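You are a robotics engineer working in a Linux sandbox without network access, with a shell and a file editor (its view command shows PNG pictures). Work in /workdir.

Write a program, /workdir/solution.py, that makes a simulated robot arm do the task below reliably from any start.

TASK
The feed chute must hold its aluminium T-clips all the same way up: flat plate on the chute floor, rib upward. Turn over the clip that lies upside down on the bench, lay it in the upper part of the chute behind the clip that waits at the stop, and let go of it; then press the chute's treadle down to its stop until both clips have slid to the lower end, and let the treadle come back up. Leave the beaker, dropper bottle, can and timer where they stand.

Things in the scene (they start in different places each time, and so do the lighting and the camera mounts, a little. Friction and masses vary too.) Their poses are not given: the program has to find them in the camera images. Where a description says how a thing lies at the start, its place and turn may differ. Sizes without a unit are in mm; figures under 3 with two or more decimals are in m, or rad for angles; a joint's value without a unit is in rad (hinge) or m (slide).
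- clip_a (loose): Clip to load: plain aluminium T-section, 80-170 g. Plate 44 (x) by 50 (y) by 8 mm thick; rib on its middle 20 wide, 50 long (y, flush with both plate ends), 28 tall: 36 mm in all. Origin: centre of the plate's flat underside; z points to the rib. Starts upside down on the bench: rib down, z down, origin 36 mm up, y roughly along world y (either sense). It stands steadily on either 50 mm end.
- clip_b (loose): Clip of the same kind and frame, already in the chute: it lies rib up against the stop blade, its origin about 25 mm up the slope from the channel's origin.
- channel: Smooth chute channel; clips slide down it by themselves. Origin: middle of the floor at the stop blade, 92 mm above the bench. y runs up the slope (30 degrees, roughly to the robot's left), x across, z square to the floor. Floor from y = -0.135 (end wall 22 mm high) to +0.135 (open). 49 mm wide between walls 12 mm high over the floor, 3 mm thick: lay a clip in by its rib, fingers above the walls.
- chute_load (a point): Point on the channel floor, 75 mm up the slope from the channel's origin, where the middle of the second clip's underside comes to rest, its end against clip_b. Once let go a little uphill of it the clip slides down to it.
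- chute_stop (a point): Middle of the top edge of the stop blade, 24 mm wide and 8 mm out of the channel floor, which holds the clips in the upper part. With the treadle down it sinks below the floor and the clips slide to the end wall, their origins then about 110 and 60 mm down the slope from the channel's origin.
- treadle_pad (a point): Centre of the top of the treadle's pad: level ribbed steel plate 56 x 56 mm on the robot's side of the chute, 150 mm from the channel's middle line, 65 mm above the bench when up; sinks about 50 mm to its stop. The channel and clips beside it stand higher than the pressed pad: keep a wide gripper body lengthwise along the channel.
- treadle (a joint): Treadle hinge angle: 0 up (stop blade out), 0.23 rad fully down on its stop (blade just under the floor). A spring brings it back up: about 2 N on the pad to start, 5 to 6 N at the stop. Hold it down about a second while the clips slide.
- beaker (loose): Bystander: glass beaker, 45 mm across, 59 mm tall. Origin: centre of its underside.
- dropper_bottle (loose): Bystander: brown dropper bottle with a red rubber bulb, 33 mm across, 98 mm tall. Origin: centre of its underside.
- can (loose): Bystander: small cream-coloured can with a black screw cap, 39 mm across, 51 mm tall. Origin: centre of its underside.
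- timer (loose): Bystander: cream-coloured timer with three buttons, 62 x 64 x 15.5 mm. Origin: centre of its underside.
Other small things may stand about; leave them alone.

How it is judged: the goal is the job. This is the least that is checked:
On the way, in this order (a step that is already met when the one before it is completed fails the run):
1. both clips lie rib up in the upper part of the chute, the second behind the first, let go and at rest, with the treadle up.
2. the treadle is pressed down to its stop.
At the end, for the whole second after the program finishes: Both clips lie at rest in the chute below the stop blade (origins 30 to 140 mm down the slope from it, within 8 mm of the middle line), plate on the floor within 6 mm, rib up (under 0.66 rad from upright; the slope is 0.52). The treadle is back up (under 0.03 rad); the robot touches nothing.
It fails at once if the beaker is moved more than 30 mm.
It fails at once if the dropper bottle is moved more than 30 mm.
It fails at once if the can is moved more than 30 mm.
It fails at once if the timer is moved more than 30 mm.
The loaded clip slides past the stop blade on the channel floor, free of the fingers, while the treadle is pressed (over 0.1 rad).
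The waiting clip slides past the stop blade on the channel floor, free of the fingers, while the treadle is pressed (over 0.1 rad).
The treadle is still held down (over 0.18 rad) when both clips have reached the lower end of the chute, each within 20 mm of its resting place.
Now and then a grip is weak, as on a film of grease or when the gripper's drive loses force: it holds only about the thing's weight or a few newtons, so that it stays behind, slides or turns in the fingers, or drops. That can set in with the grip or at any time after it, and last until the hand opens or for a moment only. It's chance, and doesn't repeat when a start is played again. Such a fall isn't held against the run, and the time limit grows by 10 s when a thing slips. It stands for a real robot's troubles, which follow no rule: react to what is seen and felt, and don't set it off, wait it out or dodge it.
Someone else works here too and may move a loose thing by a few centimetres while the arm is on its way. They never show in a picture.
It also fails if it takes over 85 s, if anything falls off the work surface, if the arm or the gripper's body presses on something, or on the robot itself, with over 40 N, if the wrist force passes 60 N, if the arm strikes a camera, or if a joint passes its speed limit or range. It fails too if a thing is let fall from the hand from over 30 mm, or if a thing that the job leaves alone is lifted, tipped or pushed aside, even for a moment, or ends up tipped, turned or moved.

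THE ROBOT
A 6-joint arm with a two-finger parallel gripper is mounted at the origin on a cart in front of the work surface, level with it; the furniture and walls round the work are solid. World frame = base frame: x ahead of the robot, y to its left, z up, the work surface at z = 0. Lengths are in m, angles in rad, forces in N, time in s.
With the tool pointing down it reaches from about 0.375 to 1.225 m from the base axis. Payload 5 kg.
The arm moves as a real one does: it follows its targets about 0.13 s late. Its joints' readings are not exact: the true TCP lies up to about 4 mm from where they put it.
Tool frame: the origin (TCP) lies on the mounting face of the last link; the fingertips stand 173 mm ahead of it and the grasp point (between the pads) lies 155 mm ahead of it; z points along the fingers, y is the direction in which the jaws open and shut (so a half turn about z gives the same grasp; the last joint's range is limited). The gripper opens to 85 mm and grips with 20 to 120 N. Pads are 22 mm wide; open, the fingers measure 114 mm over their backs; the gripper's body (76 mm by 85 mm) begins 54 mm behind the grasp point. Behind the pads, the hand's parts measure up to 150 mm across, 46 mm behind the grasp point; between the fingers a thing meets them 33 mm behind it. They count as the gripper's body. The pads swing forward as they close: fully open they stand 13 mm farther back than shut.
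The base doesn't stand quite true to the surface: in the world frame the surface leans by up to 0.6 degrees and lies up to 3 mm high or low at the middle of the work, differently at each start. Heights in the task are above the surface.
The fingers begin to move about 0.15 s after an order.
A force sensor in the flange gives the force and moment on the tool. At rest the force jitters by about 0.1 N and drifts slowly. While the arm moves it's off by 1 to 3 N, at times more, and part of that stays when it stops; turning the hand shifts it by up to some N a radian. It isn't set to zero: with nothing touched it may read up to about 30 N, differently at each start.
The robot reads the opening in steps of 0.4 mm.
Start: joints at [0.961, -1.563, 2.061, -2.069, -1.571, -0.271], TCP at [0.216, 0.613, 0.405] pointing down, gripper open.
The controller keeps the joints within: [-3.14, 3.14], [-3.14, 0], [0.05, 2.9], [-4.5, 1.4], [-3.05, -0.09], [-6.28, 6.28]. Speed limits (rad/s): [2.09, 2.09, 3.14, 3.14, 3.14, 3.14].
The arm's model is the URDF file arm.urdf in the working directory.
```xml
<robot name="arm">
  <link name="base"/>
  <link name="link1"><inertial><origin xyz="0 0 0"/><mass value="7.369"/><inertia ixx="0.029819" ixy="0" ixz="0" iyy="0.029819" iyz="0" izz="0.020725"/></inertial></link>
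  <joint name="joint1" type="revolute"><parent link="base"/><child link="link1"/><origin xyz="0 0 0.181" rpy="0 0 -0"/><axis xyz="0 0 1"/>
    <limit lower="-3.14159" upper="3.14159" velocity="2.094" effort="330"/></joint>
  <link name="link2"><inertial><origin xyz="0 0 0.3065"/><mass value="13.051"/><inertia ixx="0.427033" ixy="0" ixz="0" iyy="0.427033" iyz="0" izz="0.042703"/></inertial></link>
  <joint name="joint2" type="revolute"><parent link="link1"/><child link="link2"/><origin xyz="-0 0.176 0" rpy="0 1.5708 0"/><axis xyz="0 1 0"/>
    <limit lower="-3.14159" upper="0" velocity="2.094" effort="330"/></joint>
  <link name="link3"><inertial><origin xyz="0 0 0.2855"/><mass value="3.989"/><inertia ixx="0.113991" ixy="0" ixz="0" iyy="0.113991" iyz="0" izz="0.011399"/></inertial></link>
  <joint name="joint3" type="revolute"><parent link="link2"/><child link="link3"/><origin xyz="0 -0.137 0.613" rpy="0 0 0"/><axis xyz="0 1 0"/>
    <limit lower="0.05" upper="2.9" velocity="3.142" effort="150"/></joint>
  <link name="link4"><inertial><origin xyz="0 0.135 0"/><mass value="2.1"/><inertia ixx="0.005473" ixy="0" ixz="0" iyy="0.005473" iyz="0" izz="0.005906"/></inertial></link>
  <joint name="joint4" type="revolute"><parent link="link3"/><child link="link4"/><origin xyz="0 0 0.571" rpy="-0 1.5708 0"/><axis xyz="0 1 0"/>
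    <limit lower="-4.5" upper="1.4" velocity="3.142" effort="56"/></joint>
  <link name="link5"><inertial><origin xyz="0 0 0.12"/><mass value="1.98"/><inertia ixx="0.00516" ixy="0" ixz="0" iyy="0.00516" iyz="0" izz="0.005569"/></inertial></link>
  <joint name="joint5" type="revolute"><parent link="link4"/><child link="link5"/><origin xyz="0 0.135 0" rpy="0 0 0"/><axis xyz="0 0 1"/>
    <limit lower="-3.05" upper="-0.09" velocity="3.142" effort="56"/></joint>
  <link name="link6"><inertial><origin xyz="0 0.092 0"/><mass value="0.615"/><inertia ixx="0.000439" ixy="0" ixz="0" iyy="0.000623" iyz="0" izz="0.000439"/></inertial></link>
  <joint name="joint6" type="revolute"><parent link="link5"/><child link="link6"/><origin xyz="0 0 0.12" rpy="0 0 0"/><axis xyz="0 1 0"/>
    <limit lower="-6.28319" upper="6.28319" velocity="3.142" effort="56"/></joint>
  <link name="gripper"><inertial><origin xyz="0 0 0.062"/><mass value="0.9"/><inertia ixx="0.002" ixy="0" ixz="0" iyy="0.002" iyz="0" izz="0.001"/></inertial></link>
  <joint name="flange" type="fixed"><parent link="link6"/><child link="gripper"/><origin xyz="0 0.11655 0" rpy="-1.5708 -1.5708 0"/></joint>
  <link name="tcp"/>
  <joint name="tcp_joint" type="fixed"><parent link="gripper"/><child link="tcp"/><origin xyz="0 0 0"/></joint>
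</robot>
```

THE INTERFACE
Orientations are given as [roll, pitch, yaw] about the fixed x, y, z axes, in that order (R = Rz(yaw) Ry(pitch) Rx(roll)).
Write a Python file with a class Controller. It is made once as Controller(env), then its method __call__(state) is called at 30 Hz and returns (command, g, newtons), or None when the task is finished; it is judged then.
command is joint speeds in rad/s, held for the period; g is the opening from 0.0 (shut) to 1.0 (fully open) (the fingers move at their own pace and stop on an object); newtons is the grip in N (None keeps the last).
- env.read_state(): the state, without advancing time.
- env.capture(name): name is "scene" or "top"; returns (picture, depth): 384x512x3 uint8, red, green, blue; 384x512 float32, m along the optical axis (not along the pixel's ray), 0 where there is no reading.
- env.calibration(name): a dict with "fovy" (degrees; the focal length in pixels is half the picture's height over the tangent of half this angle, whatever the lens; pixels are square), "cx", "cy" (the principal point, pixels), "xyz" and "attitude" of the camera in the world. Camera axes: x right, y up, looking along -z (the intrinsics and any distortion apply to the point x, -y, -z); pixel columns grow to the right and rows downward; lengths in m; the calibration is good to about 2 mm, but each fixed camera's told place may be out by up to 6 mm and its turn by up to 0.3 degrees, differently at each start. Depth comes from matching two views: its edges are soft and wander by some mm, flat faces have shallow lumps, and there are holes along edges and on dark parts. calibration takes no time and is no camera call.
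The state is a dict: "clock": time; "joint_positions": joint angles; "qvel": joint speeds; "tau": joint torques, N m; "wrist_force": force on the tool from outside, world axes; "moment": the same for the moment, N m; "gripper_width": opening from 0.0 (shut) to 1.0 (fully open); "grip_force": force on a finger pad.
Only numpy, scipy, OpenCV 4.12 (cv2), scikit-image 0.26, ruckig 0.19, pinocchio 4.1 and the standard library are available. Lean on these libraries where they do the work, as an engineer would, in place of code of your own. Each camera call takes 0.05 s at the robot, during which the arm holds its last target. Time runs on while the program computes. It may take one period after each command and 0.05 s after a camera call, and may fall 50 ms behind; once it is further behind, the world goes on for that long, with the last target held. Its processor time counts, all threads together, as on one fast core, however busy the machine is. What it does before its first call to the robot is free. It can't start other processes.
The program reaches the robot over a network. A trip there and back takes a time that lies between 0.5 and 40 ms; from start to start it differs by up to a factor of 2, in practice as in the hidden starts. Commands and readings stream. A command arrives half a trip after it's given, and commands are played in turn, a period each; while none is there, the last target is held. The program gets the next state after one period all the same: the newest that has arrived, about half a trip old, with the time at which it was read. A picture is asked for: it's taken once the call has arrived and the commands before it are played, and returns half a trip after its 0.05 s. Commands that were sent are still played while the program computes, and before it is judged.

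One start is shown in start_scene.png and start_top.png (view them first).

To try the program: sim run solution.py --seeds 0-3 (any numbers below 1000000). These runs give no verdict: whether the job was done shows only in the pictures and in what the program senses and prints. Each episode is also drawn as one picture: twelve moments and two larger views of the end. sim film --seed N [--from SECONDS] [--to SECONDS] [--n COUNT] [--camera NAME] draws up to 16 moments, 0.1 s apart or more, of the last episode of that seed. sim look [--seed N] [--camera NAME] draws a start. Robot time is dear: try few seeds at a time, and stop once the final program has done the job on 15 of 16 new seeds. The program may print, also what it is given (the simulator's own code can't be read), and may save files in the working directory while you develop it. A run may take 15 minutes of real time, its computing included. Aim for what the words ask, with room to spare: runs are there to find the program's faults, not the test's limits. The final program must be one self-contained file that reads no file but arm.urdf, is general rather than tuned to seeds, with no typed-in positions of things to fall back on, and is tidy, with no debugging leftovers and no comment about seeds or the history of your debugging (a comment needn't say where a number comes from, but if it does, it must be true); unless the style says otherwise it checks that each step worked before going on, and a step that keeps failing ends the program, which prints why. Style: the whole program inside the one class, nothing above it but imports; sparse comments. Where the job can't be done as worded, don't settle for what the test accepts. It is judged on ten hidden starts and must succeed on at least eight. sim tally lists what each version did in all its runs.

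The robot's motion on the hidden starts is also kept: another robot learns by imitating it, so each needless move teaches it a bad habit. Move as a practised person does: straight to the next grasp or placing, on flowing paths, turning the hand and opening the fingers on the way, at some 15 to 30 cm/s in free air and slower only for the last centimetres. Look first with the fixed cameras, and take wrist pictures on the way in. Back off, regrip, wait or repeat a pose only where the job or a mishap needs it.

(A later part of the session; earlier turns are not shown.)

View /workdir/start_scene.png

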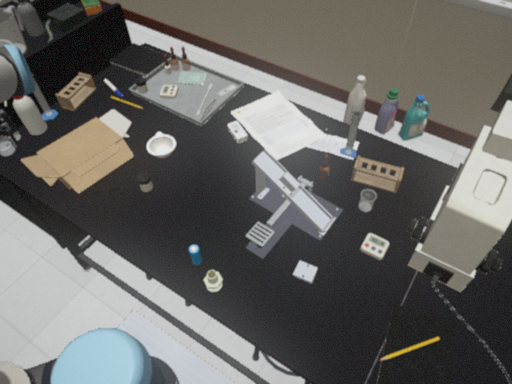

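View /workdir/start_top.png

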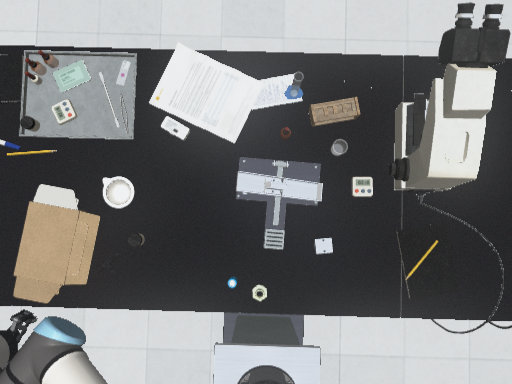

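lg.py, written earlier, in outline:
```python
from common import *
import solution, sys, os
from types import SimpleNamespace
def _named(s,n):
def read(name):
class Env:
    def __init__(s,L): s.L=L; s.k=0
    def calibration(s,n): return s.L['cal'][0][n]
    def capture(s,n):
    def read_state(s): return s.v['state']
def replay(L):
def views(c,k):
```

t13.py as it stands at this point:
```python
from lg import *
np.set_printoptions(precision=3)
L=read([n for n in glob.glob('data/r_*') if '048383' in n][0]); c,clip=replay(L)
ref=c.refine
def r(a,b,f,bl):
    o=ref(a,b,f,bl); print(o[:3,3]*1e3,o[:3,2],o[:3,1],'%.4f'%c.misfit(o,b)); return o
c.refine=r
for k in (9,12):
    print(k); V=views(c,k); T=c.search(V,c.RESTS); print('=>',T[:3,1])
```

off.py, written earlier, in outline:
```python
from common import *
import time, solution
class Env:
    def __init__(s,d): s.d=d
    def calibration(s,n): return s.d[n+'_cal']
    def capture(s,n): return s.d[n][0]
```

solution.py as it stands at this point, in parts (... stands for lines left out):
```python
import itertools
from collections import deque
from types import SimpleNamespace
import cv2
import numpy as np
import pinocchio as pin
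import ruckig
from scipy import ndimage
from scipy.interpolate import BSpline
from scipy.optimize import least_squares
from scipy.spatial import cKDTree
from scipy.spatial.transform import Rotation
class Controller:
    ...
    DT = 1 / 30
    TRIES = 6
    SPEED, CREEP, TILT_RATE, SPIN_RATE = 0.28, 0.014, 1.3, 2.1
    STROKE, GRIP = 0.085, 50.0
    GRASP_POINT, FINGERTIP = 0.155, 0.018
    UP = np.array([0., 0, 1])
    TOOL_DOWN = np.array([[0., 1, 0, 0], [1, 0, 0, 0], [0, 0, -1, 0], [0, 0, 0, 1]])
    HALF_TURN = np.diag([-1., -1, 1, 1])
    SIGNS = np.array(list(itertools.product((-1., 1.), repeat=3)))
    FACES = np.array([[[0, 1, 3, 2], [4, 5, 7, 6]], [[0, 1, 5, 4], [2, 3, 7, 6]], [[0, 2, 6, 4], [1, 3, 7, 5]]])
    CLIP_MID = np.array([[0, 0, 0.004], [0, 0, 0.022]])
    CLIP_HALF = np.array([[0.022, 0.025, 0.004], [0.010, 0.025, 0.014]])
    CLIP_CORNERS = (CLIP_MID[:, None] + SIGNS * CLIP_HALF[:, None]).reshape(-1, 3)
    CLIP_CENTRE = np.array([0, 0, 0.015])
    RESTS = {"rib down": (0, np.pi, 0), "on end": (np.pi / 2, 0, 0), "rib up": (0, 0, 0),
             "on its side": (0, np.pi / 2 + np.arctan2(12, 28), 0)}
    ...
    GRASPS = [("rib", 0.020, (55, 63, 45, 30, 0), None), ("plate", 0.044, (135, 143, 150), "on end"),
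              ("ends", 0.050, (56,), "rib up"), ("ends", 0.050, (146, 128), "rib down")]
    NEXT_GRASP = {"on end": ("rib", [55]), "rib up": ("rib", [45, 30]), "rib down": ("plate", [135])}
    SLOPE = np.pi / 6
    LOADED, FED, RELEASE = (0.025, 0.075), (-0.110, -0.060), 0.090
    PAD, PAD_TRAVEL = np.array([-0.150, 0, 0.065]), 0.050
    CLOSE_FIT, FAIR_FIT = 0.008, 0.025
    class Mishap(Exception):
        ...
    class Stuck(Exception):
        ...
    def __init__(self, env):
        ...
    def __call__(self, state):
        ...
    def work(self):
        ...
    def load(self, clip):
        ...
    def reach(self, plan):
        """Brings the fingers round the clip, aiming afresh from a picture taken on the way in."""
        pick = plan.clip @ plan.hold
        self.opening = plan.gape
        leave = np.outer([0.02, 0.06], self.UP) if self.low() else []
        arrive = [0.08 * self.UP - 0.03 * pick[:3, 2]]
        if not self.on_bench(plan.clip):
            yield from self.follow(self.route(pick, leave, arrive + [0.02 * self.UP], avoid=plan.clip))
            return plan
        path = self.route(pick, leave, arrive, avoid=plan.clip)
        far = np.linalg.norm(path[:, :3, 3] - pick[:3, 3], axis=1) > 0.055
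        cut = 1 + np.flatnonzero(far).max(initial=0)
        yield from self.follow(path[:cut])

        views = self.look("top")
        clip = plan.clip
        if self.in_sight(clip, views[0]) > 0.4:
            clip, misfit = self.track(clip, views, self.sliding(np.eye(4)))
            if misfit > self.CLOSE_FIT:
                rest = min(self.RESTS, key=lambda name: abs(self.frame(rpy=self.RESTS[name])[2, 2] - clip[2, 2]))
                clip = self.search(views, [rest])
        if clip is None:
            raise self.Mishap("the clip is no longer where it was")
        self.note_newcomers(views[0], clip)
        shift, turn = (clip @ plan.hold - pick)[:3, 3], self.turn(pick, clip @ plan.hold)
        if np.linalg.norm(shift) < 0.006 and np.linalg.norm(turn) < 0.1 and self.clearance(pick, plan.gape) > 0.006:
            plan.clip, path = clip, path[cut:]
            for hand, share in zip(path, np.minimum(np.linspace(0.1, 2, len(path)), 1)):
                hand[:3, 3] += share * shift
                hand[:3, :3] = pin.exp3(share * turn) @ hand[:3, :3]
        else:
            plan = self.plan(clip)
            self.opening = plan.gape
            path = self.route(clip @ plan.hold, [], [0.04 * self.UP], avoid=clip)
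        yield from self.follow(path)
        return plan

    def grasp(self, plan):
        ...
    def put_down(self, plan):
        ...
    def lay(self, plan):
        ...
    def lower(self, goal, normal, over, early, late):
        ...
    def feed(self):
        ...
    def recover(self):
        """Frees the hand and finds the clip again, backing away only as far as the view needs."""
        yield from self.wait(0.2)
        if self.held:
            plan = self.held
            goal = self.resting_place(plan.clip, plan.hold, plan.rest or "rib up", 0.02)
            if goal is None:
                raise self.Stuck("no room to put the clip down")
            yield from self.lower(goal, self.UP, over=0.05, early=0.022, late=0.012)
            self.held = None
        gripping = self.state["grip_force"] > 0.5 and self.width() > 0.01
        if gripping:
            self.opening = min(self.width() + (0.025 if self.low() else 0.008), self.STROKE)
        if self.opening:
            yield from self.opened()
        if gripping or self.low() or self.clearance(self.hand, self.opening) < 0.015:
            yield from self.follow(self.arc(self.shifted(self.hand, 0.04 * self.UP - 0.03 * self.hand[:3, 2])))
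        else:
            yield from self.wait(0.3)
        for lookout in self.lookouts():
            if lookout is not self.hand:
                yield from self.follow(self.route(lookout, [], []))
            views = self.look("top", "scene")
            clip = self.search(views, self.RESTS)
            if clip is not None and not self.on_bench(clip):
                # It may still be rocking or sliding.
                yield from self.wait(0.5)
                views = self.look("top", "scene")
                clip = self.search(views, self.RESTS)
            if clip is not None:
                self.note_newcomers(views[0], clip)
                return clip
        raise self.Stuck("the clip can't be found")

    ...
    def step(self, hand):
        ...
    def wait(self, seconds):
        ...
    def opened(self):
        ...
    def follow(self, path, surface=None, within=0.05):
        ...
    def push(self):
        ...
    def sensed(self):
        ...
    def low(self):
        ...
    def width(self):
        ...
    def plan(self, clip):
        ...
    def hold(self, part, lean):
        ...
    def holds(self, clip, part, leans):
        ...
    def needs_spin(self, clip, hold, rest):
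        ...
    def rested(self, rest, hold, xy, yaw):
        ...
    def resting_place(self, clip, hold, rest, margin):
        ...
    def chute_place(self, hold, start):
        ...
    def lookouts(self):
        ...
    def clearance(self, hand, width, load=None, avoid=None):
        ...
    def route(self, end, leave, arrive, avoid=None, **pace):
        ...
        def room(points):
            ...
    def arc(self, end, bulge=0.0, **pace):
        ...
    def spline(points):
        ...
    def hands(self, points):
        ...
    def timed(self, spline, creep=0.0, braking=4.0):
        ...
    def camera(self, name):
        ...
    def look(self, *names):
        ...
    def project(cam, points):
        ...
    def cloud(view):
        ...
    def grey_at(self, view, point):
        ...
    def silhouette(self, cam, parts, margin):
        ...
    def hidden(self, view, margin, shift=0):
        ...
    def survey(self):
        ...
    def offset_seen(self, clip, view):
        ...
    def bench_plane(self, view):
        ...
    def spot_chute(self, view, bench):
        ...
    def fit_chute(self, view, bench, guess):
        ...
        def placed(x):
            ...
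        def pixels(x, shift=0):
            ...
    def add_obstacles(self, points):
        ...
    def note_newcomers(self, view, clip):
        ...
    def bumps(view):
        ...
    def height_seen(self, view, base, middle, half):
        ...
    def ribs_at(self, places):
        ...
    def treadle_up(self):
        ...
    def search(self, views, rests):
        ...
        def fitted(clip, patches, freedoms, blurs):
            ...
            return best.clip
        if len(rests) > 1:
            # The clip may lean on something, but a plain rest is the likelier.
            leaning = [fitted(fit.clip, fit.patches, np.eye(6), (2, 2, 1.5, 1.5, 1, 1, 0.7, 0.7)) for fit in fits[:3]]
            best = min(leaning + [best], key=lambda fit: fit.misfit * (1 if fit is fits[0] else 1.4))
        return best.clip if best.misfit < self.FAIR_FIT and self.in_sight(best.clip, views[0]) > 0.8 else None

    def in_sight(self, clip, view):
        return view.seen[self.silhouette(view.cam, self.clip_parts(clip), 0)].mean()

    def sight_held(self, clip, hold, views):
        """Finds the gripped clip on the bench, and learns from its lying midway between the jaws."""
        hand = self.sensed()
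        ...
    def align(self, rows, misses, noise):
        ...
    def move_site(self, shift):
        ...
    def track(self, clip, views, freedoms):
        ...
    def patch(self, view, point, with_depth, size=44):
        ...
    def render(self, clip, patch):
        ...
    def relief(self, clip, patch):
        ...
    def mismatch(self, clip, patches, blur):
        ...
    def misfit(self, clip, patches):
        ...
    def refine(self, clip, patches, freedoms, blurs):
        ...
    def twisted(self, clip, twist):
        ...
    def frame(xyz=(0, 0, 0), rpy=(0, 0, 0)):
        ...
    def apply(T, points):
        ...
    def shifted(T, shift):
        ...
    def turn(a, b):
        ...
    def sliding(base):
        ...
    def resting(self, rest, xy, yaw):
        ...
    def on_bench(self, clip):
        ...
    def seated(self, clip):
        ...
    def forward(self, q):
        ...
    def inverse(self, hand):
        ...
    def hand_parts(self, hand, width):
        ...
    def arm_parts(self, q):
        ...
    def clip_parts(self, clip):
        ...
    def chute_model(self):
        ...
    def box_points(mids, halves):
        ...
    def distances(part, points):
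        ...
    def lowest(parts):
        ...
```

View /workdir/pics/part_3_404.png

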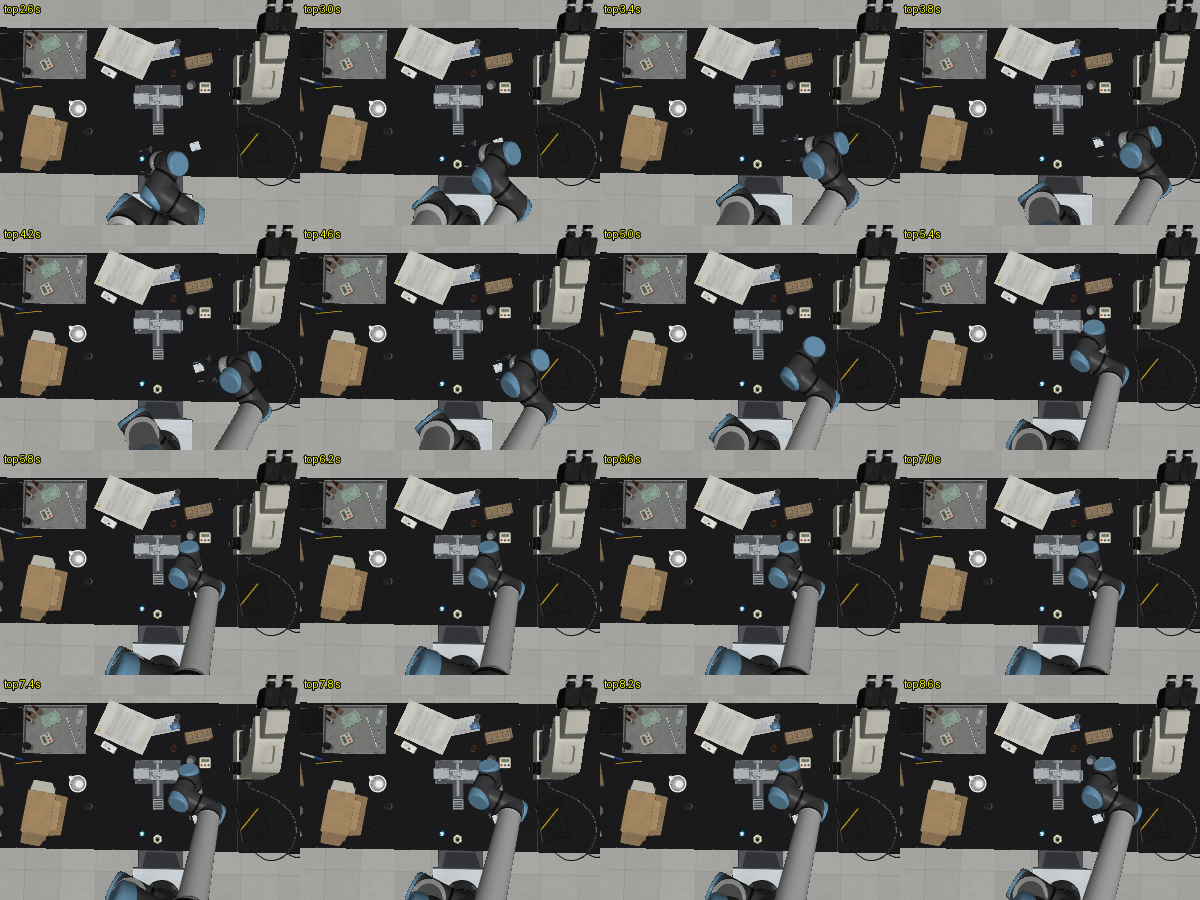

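```bash
cd /workdir && sim run dev.py --seeds 404 && OMP_NUM_THREADS=1 python3 lg.py -1
```

```text
seed 404: ran (21.77 s, 0.28 s of it while the program computed)
  peaks (forces smoothed over 0.04 s; joint_speed as a share of its limit): {'wrist_N': 22.45, 'joint_speed': 0.59}; upsets: ['clip_a was moved 27 mm at 2.9 s']
  printed:
    data/r_1799223723862189774.pkl
      0.1 search (array([-240.3, -192. ,   36. ]), array([  0.,   0., -10.]), array([-2.9,  9.6,  0. ]), '0.0030')
      0.1 track 0.0030 [ 3.7 -3.   0. ] 0.0 deg
      0.1 plan 0.044 on end dir [-2.1  6.8 -7.1] clear 0.040 [ 25.  40. -11.]
      3.8 track 0.0340 [ 18.2 -15.3   0. ] 14.5 deg
      3.8 search (array([-221.5, -211.7,   36. ]), array([ -0.,  -0., -10.]), array([ 3.1, -9.5,  0. ]), '0.0015')
      3.8 plan 0.044 on end dir [-2.2  6.7 -7.1] clear 0.040 [ 25.  40. -11.]
      5.4 track 0.0023 [-0.2  0.4  0. ] 0.0 deg
      5.4 track 0.0022 [-0.2  0.1  0. ] 0.0 deg
      5.4 align [0.3] -> [0.3 0.1 0. ] [1.4 3.8 4. ]
      8.6 lower -5.3 [-4.7  6.4 27.7]
      8.7 track 0.0027 [-1.1  0.6  0. ] 0.0 deg
      8.7 track 0.0027 [0. 0. 0.] 0.0 deg
      8.7 align [1.4] -> [ 1.2 -2.7  0. ] [0.7 2.4 4. ]
      8.7 track 0.0017 [-0.  -0.3 -1.9] 0.2 deg
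      8.7 align [-2.8 -0.4] -> [ 0.  -0.2 -1.9] [0.7 0.8 0.8]
      8.7 plan 0.02 None dir [ 0.   5.7 -8.2] clear 0.040 None
      10.9 track 0.0020 [0.6 0.5 0. ] 0.0 deg
      10.9 track 0.0018 [0.1 0.  0. ] 0.0 deg
      10.9 align [-0.6] -> [-0.4  0.  -0. ] [0.6 0.9 0.9]
      14.9 lower -2.2 [-0.2 -1.5  4.5]
    Done: both clips lie at the lower end and the treadle is up.
    [ 29.3  32.4   5.6  -5.  -11.7  -4.2  32.3  29.   54.7  54.9]
seed 404 drawn, picture: /workdir/pics/film_68_404.png
1 run
```

```bash
cd /workdir && cat > t13.py <<'E'
from lg import *
np.set_printoptions(precision=2)
L=read(-1); c,clip=replay(L)
ref=c.refine
def r(a,b,f,bl):
    o=ref(a,b,f,bl); y=lambda T:'%.0f'%np.degrees(np.arctan(-T[0,1]/T[1,1])); print('   ',a[:2,3]*1e3,y(a),'->',o[:2,3]*1e3,y(o),'%.4f'%c.misfit(o,b)); return o
c.refine=r
V=views(c,1); print(c.in_sight(clip,V[0])); g=V[0].grey.copy(); d=V[0].depth.copy(); rng=np.random.default_rng(0)
for k in range(5):
    print(k); V[0].grey=(g+rng.normal(0,3*(k>0),g.shape)).astype(np.float32); V[0].depth=(d+(d>0)*solution.ndimage.gaussian_filter(rng.normal(0,.03*(k>0),g.shape),2)).astype(np.float32)
    c.track(clip,V,c.sliding(np.eye(4))); T=c.search(V,['rib down'])
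E
OMP_NUM_THREADS=1 python3 t13.py
```

View /workdir/pics/views.png

```text
0.9678456591639871
0
    [-240.3  -192.01] 17 -> [-222.09 -207.29] 32 0.0340
    [-228.48 -199.61] -60 -> [-219.53 -207.37] -71 0.0015
    [-219.53 -207.37] 19 -> [-221.47 -211.72] 18 0.0015
1
    [-240.3  -192.01] 17 -> [-221.78 -207.84] 33 0.0315
    [-231.6 -202.5] -0 -> [-221.45 -211.86] 18 0.0037
    [-221.45 -211.86] -72 -> [-219.53 -207.43] -71 0.0039
2
    [-240.3  -192.01] 17 -> [-221.88 -207.56] 34 0.0342
    [-229.27 -200.38] -60 -> [-219.51 -207.54] -72 0.0019
    [-219.51 -207.54] 18 -> [-221.42 -211.87] 18 0.0019
3
    [-240.3  -192.01] 17 -> [-222.05 -206.86] 39 0.0454
    [-228.68 -200.08] -60 -> [-219.51 -207.41] -71 0.0025
    [-219.51 -207.41] 19 -> [-221.34 -211.65] 18 0.0024
4
    [-240.3  -192.01] 17 -> [-221.77 -206.76] 41 0.0464
    [-228.33 -199.66] -60 -> [-219.34 -207.29] -71 0.0027
    [-219.34 -207.29] 19 -> [-221.21 -211.69] 18 0.0026
```

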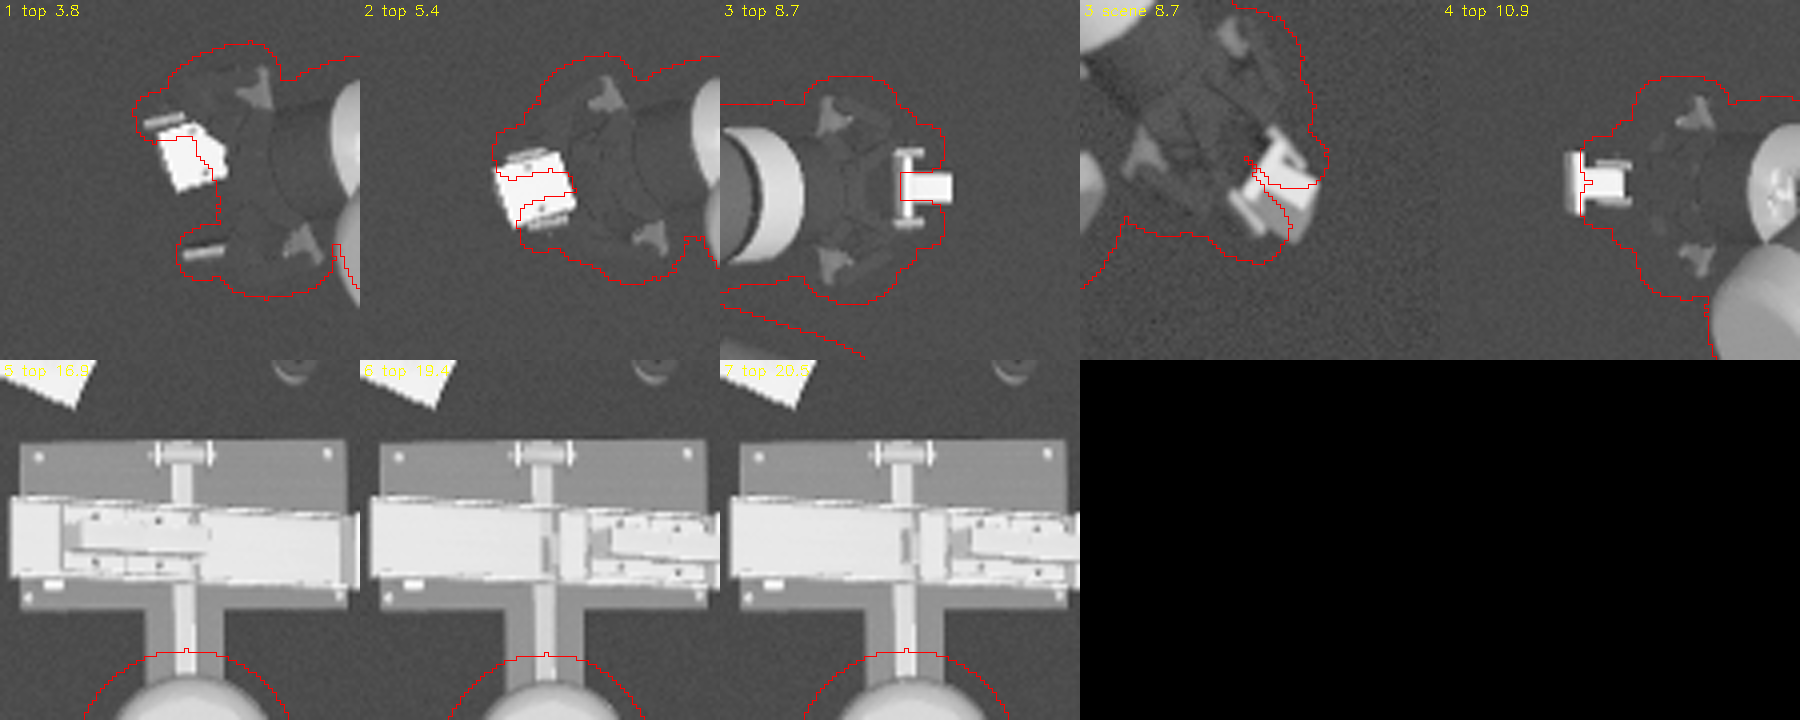

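```bash
cd /workdir && python3 - <<'E'
s=open('solution.py').read()
old=s[s.index('        views = self.look("top")\n        clip = plan.clip\n'):s.index('        self.note_newcomers(views[0], clip)\n        shift, turn')]
new='''        views = self.look("top")
        clip = self.find_again(plan.clip, views)
'''
s=s.replace(old,new)
s=s.replace('''    def in_sight(self, clip, view):''','''    def find_again(self, known, views):
        """The clip's present pose, as someone may have pushed it along the bench."""
        if self.in_sight(known, views[0]) < 0.4:
            return known
        clip, misfit = self.track(known, views, self.sliding(np.eye(4)))
        if misfit < self.CLOSE_FIT:
            return clip
        rest = min(self.RESTS, key=lambda name: abs(self.frame(rpy=self.RESTS[name])[2, 2] - known[2, 2]))
        clip = self.search(views, [rest])
        if clip is None:
            raise self.Mishap("the clip is no longer where it was")
        if abs(clip[:3, 0] @ known[:3, 0]) < 0.7:
            # The hand may hide the edges that tell the plate's length from its width.
            unturned, misfit = self.track(self.twisted(clip, np.pi / 2 * np.eye(6)[5]), views, self.sliding(np.eye(4)))
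            if misfit < self.CLOSE_FIT:
                return unturned
        return clip

    def in_sight(self, clip, view):''')
open('solution.py','w').write(s)
E
awk 'length>120' solution.py; sed -n 118,148p solution.py
cat > t13.py <<'E'
from lg import *
np.set_printoptions(precision=1)
y=lambda T:'%.0f'%np.degrees(np.arctan(-T[0,1]/T[1,1]))
rng=np.random.default_rng(0)
for name in sorted(glob.glob('data/r_*'))[2:]:
    L=read(name); c,clip=replay(L)
    if len(L['views'])<2: continue
    V=views(c,1); g=V[0].grey.copy(); d=V[0].depth.copy(); out=[]
    for k in range(8):
        V[0].grey=(g+rng.normal(0,3*(k>0),g.shape)).astype(np.float32); V[0].depth=(d+(d>0)*solution.ndimage.gaussian_filter(rng.normal(0,.03*(k>0),g.shape),2)).astype(np.float32)
        try: T=c.find_again(clip,V); out.append('%.0f,%.0f/%s'%(*(T-clip)[:2,3]*1e3,y(T)))
        except Exception as e: out.append('lost')
    print(name[-10:-4],y(clip),*out)
E
OMP_NUM_THREADS=1 python3 t13.py; cat off2.py
```

```text

    def reach(self, plan):
        """Brings the fingers round the clip, aiming afresh from a picture taken on the way in."""
        pick = plan.clip @ plan.hold
        self.opening = plan.gape
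        leave = np.outer([0.02, 0.06], self.UP) if self.low() else []
        arrive = [0.08 * self.UP - 0.03 * pick[:3, 2]]
        if not self.on_bench(plan.clip):
            yield from self.follow(self.route(pick, leave, arrive + [0.02 * self.UP], avoid=plan.clip))
            return plan
        path = self.route(pick, leave, arrive, avoid=plan.clip)
        far = np.linalg.norm(path[:, :3, 3] - pick[:3, 3], axis=1) > 0.055
        cut = 1 + np.flatnonzero(far).max(initial=0)
        yield from self.follow(path[:cut])

        views = self.look("top")
        clip = self.find_again(plan.clip, views)
        self.note_newcomers(views[0], clip)
        shift, turn = (clip @ plan.hold - pick)[:3, 3], self.turn(pick, clip @ plan.hold)
        if np.linalg.norm(shift) < 0.006 and np.linalg.norm(turn) < 0.1 and self.clearance(pick, plan.gape) > 0.006:
            plan.clip, path = clip, path[cut:]
            for hand, share in zip(path, np.minimum(np.linspace(0.1, 2, len(path)), 1)):
                hand[:3, 3] += share * shift
                hand[:3, :3] = pin.exp3(share * turn) @ hand[:3, :3]
        else:
            plan = self.plan(clip)
            self.opening = plan.gape
            path = self.route(clip @ plan.hold, [], [0.04 * self.UP], avoid=clip)
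        yield from self.follow(path)
        return plan

929005 -16 -0,0/-15 -0,0/-15 -0,0/-16 -0,0/-15 -0,0/-15 -0,0/-15 -0,0/-15 -0,0/-15
208327 -10 -12,22/-11 -12,22/-10 -12,22/-10 -12,22/-11 -12,22/-10 -12,22/-9 -12,22/-11 -12,22/-11
789095 -3 18,-6/-3 18,-6/-2 18,-6/-3 18,-6/-2 18,-6/-3 18,-6/-2 18,-6/-3 18,-6/-2
505238 -23 -0,-0/-23 -0,-0/-23 -0,-0/-23 -0,-0/-23 -0,-0/-23 -0,-0/-23 -0,-0/-23 -0,-0/-23
637547 20 0,-0/20 0,-0/20 0,-0/20 0,-0/20 0,-0/20 0,-0/20 0,-0/20 0,-0/20
805929 20 0,-0/20 0,-0/20 0,-0/20 0,-0/20 0,-0/20 0,-0/20 0,-0/20 0,-0/20
455701 39 0,-0/39 0,-0/39 1,-0/39 1,-0/39 0,-0/39 1,-0/39 0,-0/39 1,-0/39
566860 -14 -0,0/-14 -0,0/-14 -0,0/-14 -0,0/-14 -0,0/-14 -0,0/-14 -0,0/-14 -0,0/-14
048383 -35 10,12/-35 10,12/-35 10,11/-35 10,12/-35 10,12/-35 10,12/-35 10,12/-35 10,12/-35
460685 -47 -20,-8/-48 -20,-9/-48 -20,-9/-48 -20,-9/-47 -20,-9/-48 -20,-9/-47 -20,-9/-48 -20,-9/-48
835222 -27 -0,-0/-27 -0,-0/-27 -0,-0/-27 -0,-0/-27 -0,-0/-27 -0,-0/-27 -0,-0/-27 0,-0/-27
644929 -4 -0,-0/-3 -0,-0/-4 -0,-0/-3 -0,-0/-3 -0,-0/-4 -0,-0/-4 -0,-0/-4 -0,-0/-4
405817 -15 -0,0/-14 -0,0/-14 -0,0/-14 -0,0/-14 -0,0/-14 -0,0/-14 -0,0/-14 -0,0/-14
252786 9 -0,0/8 -0,0/8 -0,0/8 -0,0/8 -0,0/8 -0,0/8 -0,0/8 -0,0/8
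605433 3 0,-0/3 0,-0/3 0,-0/3 0,-0/3 0,-0/3 0,-0/3 0,-0/2 0,-0/3
485823 -1 -15,-29/-2 -15,-28/1 lost -15,-29/-1 -15,-28/-2 -16,-28/-3 -16,-28/-3 -15,-28/1
208243 -20 -2,-17/-19 -2,-17/-18 -2,-17/-18 -2,-17/-19 -2,-17/-19 -2,-17/-18 -2,-17/-19 -2,-17/-19
090034 6 0,-0/7 0,-0/7 0,-0/7 0,-0/7 0,-0/7 0,-0/7 0,-0/7 -0,-0/7
490080 28 0,-21/28 0,-21/27 0,-22/28 0,-22/27 0,-21/27 0,-22/27 1,-20/32 1,-21/35
189774 17 19,-20/18 19,-19/19 19,-20/18 19,-20/17 19,-20/18 19,-19/18 19,-20/18 19,-19/19
from off import *
np.set_printoptions(precision=3,suppress=True,linewidth=200)
for i in range(6):
    d=load(i); c=solution.Controller(Env(d)); c.state=d['st']; c.q=d['st']['joint_positions']; t=time.process_time()
    clip=c.survey(); t1=time.process_time(); p=c.plan(clip); t2=time.process_time(); pick=clip@p.hold
    c.opening=p.gape; r=c.route(pick,[],[0.08*c.UP-.03*pick[:3,2]],avoid=clip); t3=time.process_time()
    V=c.look('top','scene')
    print(i,len(c.obstacles),pick[:3,3],pick[:3,2],p.goal[:3,3],len(r)/30,r[len(r)//2][:3,3],np.diff([t,t1,t2,t3]), c.clearance(pick,.072), c.misfit(clip,[c.patch(v,clip[:3,3],True) for v in V]))
```

```bash
cd /workdir && sed -i 's/for i in range(6):/for i in range(24):/' off2.py && OMP_NUM_THREADS=1 python3 off2.py | cut -c1-190
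```

```text
0 6444 [-0.039 -0.254  0.032] [ 0.192  0.681 -0.707] [-0.037 -0.232  0.025] 4.133333333333334 [-0.208 -0.012  0.174] [0.79  0.028 0.128] 0.04 0.0021287677891195884
1 6460 [-0.046 -0.264  0.032] [ 0.03   0.706 -0.707] [-0.046 -0.242  0.025] 4.166666666666667 [-0.213 -0.014  0.178] [0.892 0.026 0.129] 0.04 0.0020186596465761827
2 6504 [-0.176 -0.275  0.032] [ 0.118  0.697 -0.707] [-0.15  -0.203  0.025] 4.233333333333333 [-0.245  0.033  0.179] [0.901 0.026 0.145] 0.04 0.0029969850518657424
3 6466 [-0.087 -0.229  0.032] [ 0.191 -0.681 -0.707] [-0.083 -0.221  0.025] 4.266666666666667 [-0.154  0.107  0.177] [0.861 1.216 0.133] 0.022246758898672288 0.0025334880702998883
4 6536 [-0.021 -0.224  0.032] [ 0.239 -0.665 -0.707] [-0.042 -0.241  0.025] 4.266666666666667 [-0.212  0.053  0.174] [1.008 0.076 0.117] 0.02643491433586668 0.002942403148182248
5 6257 [-0.143 -0.318  0.032] [ 0.269  0.654 -0.707] [-0.115 -0.221  0.025] 4.266666666666667 [-0.251 -0.026  0.176] [1.005 0.021 0.109] 0.04 0.0027015640878254176
6 6627 [-0.114 -0.222  0.032] [-0.083  0.702 -0.707] [-0.14  -0.2    0.025] 3.8333333333333335 [-0.236 -0.004  0.175] [0.912 0.024 0.118] 0.04 0.002752254039327455
7 6426 [-0.053 -0.215  0.032] [-0.233  0.443 -0.866] [-0.106 -0.269  0.025] 4.033333333333333 [-0.209  0.021  0.179] [0.921 0.206 0.124] 0.02996101672811527 0.003630502148454467
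8 6189 [-0.12  -0.14   0.032] [-0.261  0.657 -0.707] [-0.148 -0.194  0.025] 4.166666666666667 [-0.252  0.125  0.18 ] [0.844 0.029 0.12 ] 0.03297057674368926 0.0032640142741157687
9 6221 [-0.012 -0.245  0.032] [ 0.247  0.662 -0.707] [-0.01  -0.249  0.025] 4.5 [-0.18   0.064  0.182] [0.758 0.032 0.146] 0.04 0.0028657588905619973
10 6104 [-0.117 -0.173  0.032] [-0.347  0.616 -0.707] [-0.145 -0.202  0.025] 4.1 [-0.228  0.09   0.18 ] [0.919 0.03  0.142] 0.04 0.0036494358729632203
11 6310 [-0.215 -0.263  0.032] [ 0.001  0.707 -0.707] [-0.165 -0.191  0.025] 4.433333333333334 [-0.229  0.074  0.178] [0.87  0.024 0.147] 0.04 0.002499333163081088
12 6215 [-0.153 -0.195  0.032] [ 0.053  0.705 -0.707] [-0.177 -0.173  0.025] 4.3 [-0.203  0.127  0.176] [1.041 0.025 0.142] 0.04 0.0033114839723698726
13 7153 [-0.249 -0.534  0.032] [-0.581 -0.403 -0.707] [-0.08  -0.273  0.025] 4.633333333333334 [-0.282 -0.147  0.178] [0.993 0.074 0.141] 0.023621600006356446 0.0023395134506313123
14 7205 [-0.2   -0.443  0.032] [-0.077  0.703 -0.707] [-0.126 -0.221  0.025] 4.366666666666666 [-0.221 -0.112  0.176] [0.959 0.023 0.142] 0.04 0.004319761692395085
15 6499 [-0.117 -0.197  0.032] [-0.208  0.676 -0.707] [-0.144 -0.2    0.025] 4.0 [-0.215  0.052  0.175] [0.976 0.025 0.098] 0.04 0.0028361252297100284
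16 6330 [-0.164 -0.235  0.032] [ 0.343  0.618 -0.707] [-0.16  -0.189  0.025] 4.3 [-0.255  0.074  0.182] [0.791 0.025 0.129] 0.04 0.002442709009733084
17 6484 [-0.052 -0.316  0.032] [ 0.354 -0.612 -0.707] [-0.073 -0.232  0.025] 4.3 [-0.185  0.011  0.176] [0.969 0.048 0.152] 0.04 0.002986077556285822
18 7161 [-0.242 -0.513  0.032] [ 0.174  0.685 -0.707] [-0.065 -0.241  0.025] 4.4 [-0.273 -0.186  0.179] [0.906 0.022 0.144] 0.04 0.0025932114294274916
19 7078 [-0.063 -0.322  0.032] [-0.147  0.692 -0.707] [-0.039 -0.25   0.025] 4.133333333333334 [-0.152 -0.047  0.176] [0.991 0.028 0.125] 0.032526175894807254 0.004223705199676528
20 6276 [-0.096 -0.293  0.032] [ 0.104  0.699 -0.707] [-0.07  -0.246  0.025] 4.0 [-0.218 -0.053  0.175] [0.948 0.023 0.121] 0.04 0.0025736262073947536
21 6369 [-0.139 -0.436  0.032] [-0.023  0.707 -0.707] [-0.065 -0.239  0.025] 4.5 [-0.245 -0.099  0.183] [0.987 0.025 0.148] 0.04 0.002949078399195913
22 6801 [-0.135 -0.465  0.032] [ 0.173  0.686 -0.707] [-0.058 -0.243  0.025] 4.566666666666666 [-0.209 -0.105  0.181] [0.891 0.025 0.149] 0.04 0.0029970108462878354
23 6427 [-0.092 -0.259  0.032] [-0.402  0.448 -0.799] [-0.097 -0.239  0.025] 4.166666666666667 [-0.191  0.021  0.179] [0.916 0.038 0.145] 0.03778046973242126 0.003789100888696653
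```

```bash
cd /workdir && md5sum solution.py; sim run solution.py --seeds 500-503
```

```text
25bca7e8871944a8d09590bf1b6e722e  solution.py
seed 500: ran (21.14 s, 0.26 s of it while the program computed)
  peaks (forces smoothed over 0.04 s; joint_speed as a share of its limit): {'wrist_N': 14.9, 'joint_speed': 0.58}; upsets: ['clip_a was moved 22 mm at 2.9 s']
  printed:
    Done: both clips lie at the lower end and the treadle is up.
seed 501: ran (22.34 s, 0.26 s of it while the program computed)
  peaks (forces smoothed over 0.04 s; joint_speed as a share of its limit): {'wrist_N': 20.33, 'joint_speed': 0.59}
  printed:
    Done: both clips lie at the lower end and the treadle is up.
seed 502: ran (22.29 s, 0.64 s of it while the program computed)
  peaks (forces smoothed over 0.04 s; joint_speed as a share of its limit): {'wrist_N': 17.37, 'joint_speed': 0.72}; upsets: ['clip_a was moved 20 mm at 2.9 s']
  printed:
    Done: both clips lie at the lower end and the treadle is up.
seed 503: ran (20.64 s, 0.29 s of it while the program computed)
  peaks (forces smoothed over 0.04 s; joint_speed as a share of its limit): {'wrist_N': 15.91, 'joint_speed': 0.6}
  printed:
    Done: both clips lie at the lower end and the treadle is up.
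seed 500 drawn, picture: /workdir/pics/film_72_500.png
seed 501 drawn, picture: /workdir/pics/film_72_501.png
seed 502 drawn, picture: /workdir/pics/film_72_502.png
seed 503 drawn, picture: /workdir/pics/film_72_503.png
4 run
```

```bash
cd /workdir && sim run solution.py --seeds 504-507
```

```text
seed 504: ran (21.11 s, 0.26 s of it while the program computed)
  peaks (forces smoothed over 0.04 s; joint_speed as a share of its limit): {'wrist_N': 17.25, 'joint_speed': 0.6}
  printed:
    Done: both clips lie at the lower end and the treadle is up.
seed 505: ran (21.29 s, 0.24 s of it while the program computed)
  peaks (forces smoothed over 0.04 s; joint_speed as a share of its limit): {'wrist_N': 17.81, 'joint_speed': 0.59}
  printed:
    Done: both clips lie at the lower end and the treadle is up.
seed 506: ran (21.47 s, 0.28 s of it while the program computed)
  peaks (forces smoothed over 0.04 s; joint_speed as a share of its limit): {'wrist_N': 15.32, 'joint_speed': 0.59}; upsets: ['clip_a was moved 34 mm at 3.0 s']
  printed:
    Done: both clips lie at the lower end and the treadle is up.
seed 507: ran (21.03 s, 0.25 s of it while the program computed)
  peaks (forces smoothed over 0.04 s; joint_speed as a share of its limit): {'wrist_N': 14.45, 'joint_speed': 0.59}
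  printed:
    Done: both clips lie at the lower end and the treadle is up.
seed 504 drawn, picture: /workdir/pics/film_76_504.png
seed 505 drawn, picture: /workdir/pics/film_76_505.png
seed 506 drawn, picture: /workdir/pics/film_76_506.png
seed 507 drawn, picture: /workdir/pics/film_76_507.png
4 run
```

```bash
cd /workdir && sim run solution.py --seeds 508-511
```

```text
seed 508: ran (22.12 s, 0.42 s of it while the program computed)
  peaks (forces smoothed over 0.04 s; joint_speed as a share of its limit): {'wrist_N': 15.75, 'joint_speed': 0.8}; upsets: ['clip_a was moved 34 mm at 3.7 s']
  printed:
    Done: both clips lie at the lower end and the treadle is up.
seed 509: stopped at 2.38 s: the arm or the gripper's body pressed on something with over 40 N (2.38 s, 0.23 s of it while the program computed)
  peaks (forces smoothed over 0.04 s; joint_speed as a share of its limit): {'wrist_N': 58.82, 'joint_speed': 0.8}
seed 510: ran (31.64 s, 1.41 s of it while the program computed)
  peaks (forces smoothed over 0.04 s; joint_speed as a share of its limit): {'wrist_N': 16.43, 'joint_speed': 0.8}
  printed:
    5.6 s: the clip slipped out of the fingers
    10.8 s: the clip slipped out of the fingers
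    Done: both clips lie at the lower end and the treadle is up.
seed 511: ran (21.36 s, 0.28 s of it while the program computed)
  peaks (forces smoothed over 0.04 s; joint_speed as a share of its limit): {'wrist_N': 14.79, 'joint_speed': 0.59}
  printed:
    Done: both clips lie at the lower end and the treadle is up.
seed 508 drawn, picture: /workdir/pics/film_80_508.png
seed 509 drawn, picture: /workdir/pics/film_80_509.png
seed 510 drawn, picture: /workdir/pics/film_80_510.png
seed 511 drawn, picture: /workdir/pics/film_80_511.png
4 run
```

```bash
cd /workdir && sim film --seed 509 --from 0.8 --to 2.4 --n 12 --camera scene; sim look --seed 509 --camera top; cat probe.py
```

View /workdir/pics/film_80_509.png

```text
picture: /workdir/pics/part_4_509.png
picture: /workdir/pics/look_2.png
import numpy as np, pickle, os, time
class Controller:
    def __init__(s, env):
        s.env=env
    def __call__(s, st):
        d={'st':st}
        for n in ('scene','top'):
            d[n]=[s.env.capture(n) for _ in range(2)]
            d[n+'_cal']=s.env.calibration(n)
        pickle.dump(d,open('data/p_%d.pkl'%time.time_ns(),'wb'))
        return None
```

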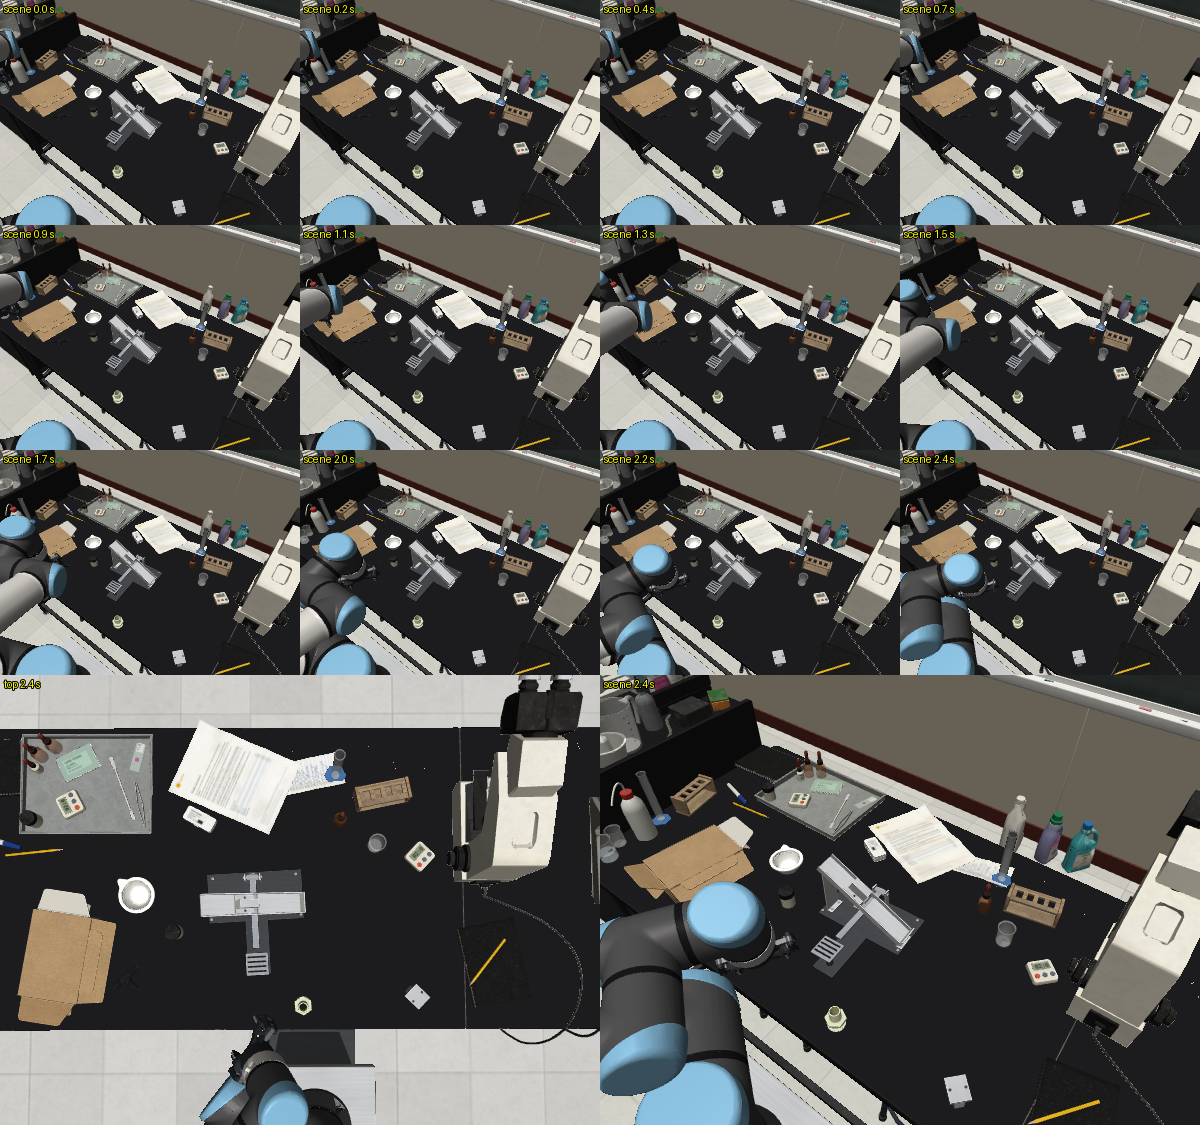

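```bash
cd /workdir && sim run probe.py --seeds 508-510 >/dev/null; ls data/p_* | wc -l; cat > t14.py <<'E'
from lg import *
from off import Env as PEnv
import pinocchio as pin
np.set_printoptions(precision=3,suppress=True,linewidth=200)
def selfgap(c,q,w=.085):
    hand=c.forward(q); arm=c.arm_parts(q); base=np.linalg.inv(c.site)
    J=lambda j,P:c.apply(base@c.data.oMi[j].homogeneous,P)
    s=np.linspace(0,1,12)[:,None]
    inner=[(J(1,s*[0,0,-.2]+[0,0,.03]),.085),(J(1,s*[0,.2,0]),.08),(J(2,s*[0,0,.6]),.06)]
    outer=c.hand_parts(hand,w)+arm[2:5]
    g=min(c.distances(p,P).min()-r for p in outer for P,r in inner)
    f=min(c.distances(p,J(3,s*[0,0,.55])).min()-.043 for p in c.hand_parts(hand,w))
    cam=min(c.distances(p,np.array([k.pose[:3,3] for k in c.cameras.values()])).min() for p in arm)
    return g,f,cam,np.hypot(*c.data.oMi[5].translation[:2]),q[2]
if __name__=='__main__':
  for i in range(len(glob.glob('data/p_*'))):
    d=load(i); c=solution.Controller(PEnv(d)); c.state=d['st']; c.q=d['st']['joint_positions']
    clip=c.survey(); p=c.plan(clip); pick=clip@p.hold; c.opening=p.gape; r=c.route(pick,[],[0.08*c.UP-.03*pick[:3,2]],avoid=clip); G=[];S=[]
    for h in r: S.append(abs(c.step(h)/c.model.velocityLimit).max()); G.append(selfgap(c,c.q))
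    G=np.array(G); print(i,(c.site@clip)[:2,3],G.min(0)[:4],'q3 %.2f'%G[:,4].max(),'end',G[-1,[0,3]],'t %.1f of %.1f'%(G[:,0].argmin()/30,len(r)/30),'v %.2f'%max(S), 'first<0: %.1f'%(np.argmax(G[:,0]<0)/30))
  print(d['scene_cal']['xyz'],d['top_cal']['xyz'])
  for n in sorted(glob.glob('data/r_*'))[5:]:
    L=read(n); c,clip=replay(L); G=np.array([selfgap(c,k['joint_positions']) for k in L['tick'][::3]]); print(n[-10:-4],G.min(0)[:4],G.argmin(0)[:4]/10)
E
OMP_NUM_THREADS=1 python3 t14.py
```

```text
27
0 [ 0.52  -0.131] [0.133 0.101 0.262 0.243] q3 2.64 end [0.243 0.429] t 2.0 of 4.1 v 0.49 first<0: 0.0
1 [ 0.535 -0.129] [0.161 0.101 0.267 0.268] q3 2.59 end [0.296 0.495] t 1.8 of 4.2 v 0.45 first<0: 0.0
2 [ 0.411 -0.198] [0.068 0.102 0.248 0.215] q3 2.64 end [0.272 0.462] t 2.2 of 4.2 v 0.58 first<0: 0.0
3 [ 0.536 -0.206] [0.157 0.077 0.285 0.324] q3 2.63 end [0.182 0.365] t 3.0 of 4.3 v 0.32 first<0: 0.0
4 [ 0.587 -0.18 ] [0.249 0.076 0.296 0.399] q3 2.44 end [0.257 0.452] t 2.8 of 4.3 v 0.26 first<0: 0.0
5 [ 0.418 -0.201] [0.048 0.102 0.239 0.197] q3 2.69 end [0.228 0.408] t 2.2 of 4.3 v 0.64 first<0: 0.0
6 [ 0.481 -0.043] [0.163 0.102 0.275 0.272] q3 2.58 end [0.263 0.447] t 2.0 of 3.8 v 0.46 first<0: 0.0
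7 [ 0.558 -0.083] [0.242 0.102 0.283 0.336] q3 2.45 end [0.334 0.54 ] t 1.7 of 4.0 v 0.36 first<0: 0.0
8 [ 0.499 -0.137] [0.175 0.102 0.254 0.29 ] q3 2.53 end [0.344 0.557] t 2.0 of 4.2 v 0.43 first<0: 0.0
9 [ 0.55  -0.234] [0.142 0.102 0.248 0.246] q3 2.63 end [0.312 0.517] t 2.0 of 4.5 v 0.48 first<0: 0.0
10 [ 0.541 -0.096] [0.224 0.102 0.285 0.332] q3 2.46 end [0.375 0.609] t 1.9 of 4.1 v 0.38 first<0: 0.0
11 [ 0.401 -0.25 ] [0.083 0.102 0.221 0.232] q3 2.60 end [0.333 0.541] t 2.1 of 4.4 v 0.54 first<0: 0.0
12 [ 0.463 -0.202] [0.124 0.102 0.232 0.251] q3 2.59 end [0.331 0.538] t 2.1 of 4.3 v 0.49 first<0: 0.0
13 [ 0.369 -0.346] [0.18  0.082 0.301 0.33 ] q3 2.47 end [0.267 0.463] t 2.2 of 4.6 v 0.29 first<0: 0.0
14 [ 0.41  -0.231] [0.096 0.102 0.246 0.242] q3 2.58 end [0.337 0.546] t 2.1 of 4.4 v 0.51 first<0: 0.0
15 [ 0.501 -0.081] [0.187 0.102 0.286 0.301] q3 2.52 end [0.33  0.538] t 2.0 of 4.0 v 0.42 first<0: 0.0
16 [ 0.438 -0.209] [0.062 0.102 0.236 0.2  ] q3 2.69 end [0.234 0.417] t 2.2 of 4.3 v 0.61 first<0: 0.0
17 [ 0.589 -0.194] [0.182 0.078 0.309 0.344] q3 2.58 end [0.213 0.397] t 2.9 of 4.3 v 0.30 first<0: 0.0
18 [ 0.351 -0.253] [0.014 0.102 0.252 0.191] q3 2.65 end [0.264 0.463] t 2.2 of 4.4 v 0.68 first<0: 0.0
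19 [ 0.518 -0.122] [0.191 0.102 0.26  0.3  ] q3 2.51 end [0.35  0.566] t 2.0 of 4.1 v 0.42 first<0: 0.0
20 [ 0.404 -0.123] [0.056 0.102 0.271 0.204] q3 2.68 end [0.194 0.369] t 2.2 of 4.0 v 0.62 first<0: 0.0
21 [ 0.45  -0.267] [0.1   0.102 0.216 0.234] q3 2.61 end [0.343 0.558] t 2.1 of 4.5 v 0.52 first<0: 0.0
22 [ 0.418 -0.298] [0.06  0.102 0.195 0.208] q3 2.65 end [0.325 0.531] t 2.2 of 4.6 v 0.60 first<0: 0.0
23 [ 0.557 -0.11 ] [0.25  0.103 0.298 0.357] q3 2.41 end [0.386 0.625] t 1.8 of 4.2 v 0.36 first<0: 0.0
24 [ 0.533 -0.319] [0.153 0.077 0.273 0.309] q3 2.63 end [0.213 0.396] t 2.9 of 4.6 v 0.30 first<0: 0.0
25 [ 0.332 -0.262] [-0.069  0.102  0.279  0.174] q3 2.72 end [0.185 0.36 ] t 2.4 of 4.4 v 0.80 first<0: 1.9
26 [ 0.565 -0.159] [0.138 0.071 0.282 0.315] q3 2.66 end [0.166 0.351] t 2.9 of 4.2 v 0.34 first<0: 0.0
[ 0.008 -0.339  0.946] [0.493 0.041 1.419]
505238 [0.049 0.073 0.241 0.197] [2.3 7.2 4.6 2.1]
637547 [0.219 0.067 0.25  0.392] [18.6  5.8 11.3 19.7]
805929 [0.226 0.067 0.251 0.399] [18.9  5.9  9.9  2.4]
455701 [0.176 0.055 0.249 0.294] [ 2.1 17.1 19.4  1.9]
566860 [0.141 0.066 0.226 0.244] [ 2.3 12.1  9.5  2. ]
048383 [0.027 0.073 0.227 0.188] [ 2.4 26.6 47.5  2.2]
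460685 [0.1   0.089 0.261 0.259] [3.1 3.7 1.  2.8]
835222 [0.025 0.052 0.249 0.186] [ 2.4  8.  12.   2.2]
437958 [0.06  0.1   0.257 0.194] [3. 3. 1. 3.]
644929 [0.175 0.077 0.255 0.28 ] [2.  7.3 9.5 1.9]
405817 [0.183 0.075 0.235 0.278] [ 2.   8.1 10.3  1.9]
252786 [0.085 0.08  0.226 0.228] [2.3 8.  4.8 2. ]
605433 [0.064 0.076 0.248 0.215] [2.3 7.3 4.5 2. ]
485823 [0.163 0.077 0.241 0.267] [2.2 7.8 4.8 1.9]
208243 [0.134 0.076 0.225 0.245] [2.2 8.  4.5 2. ]
090034 [0.163 0.079 0.275 0.273] [2.1 6.5 4.2 1.9]
490080 [0.219 0.058 0.26  0.333] [ 8.6  7.8 10.1  1.7]
189774 [0.107 0.073 0.242 0.252] [2.2 8.1 4.9 1.9]
```

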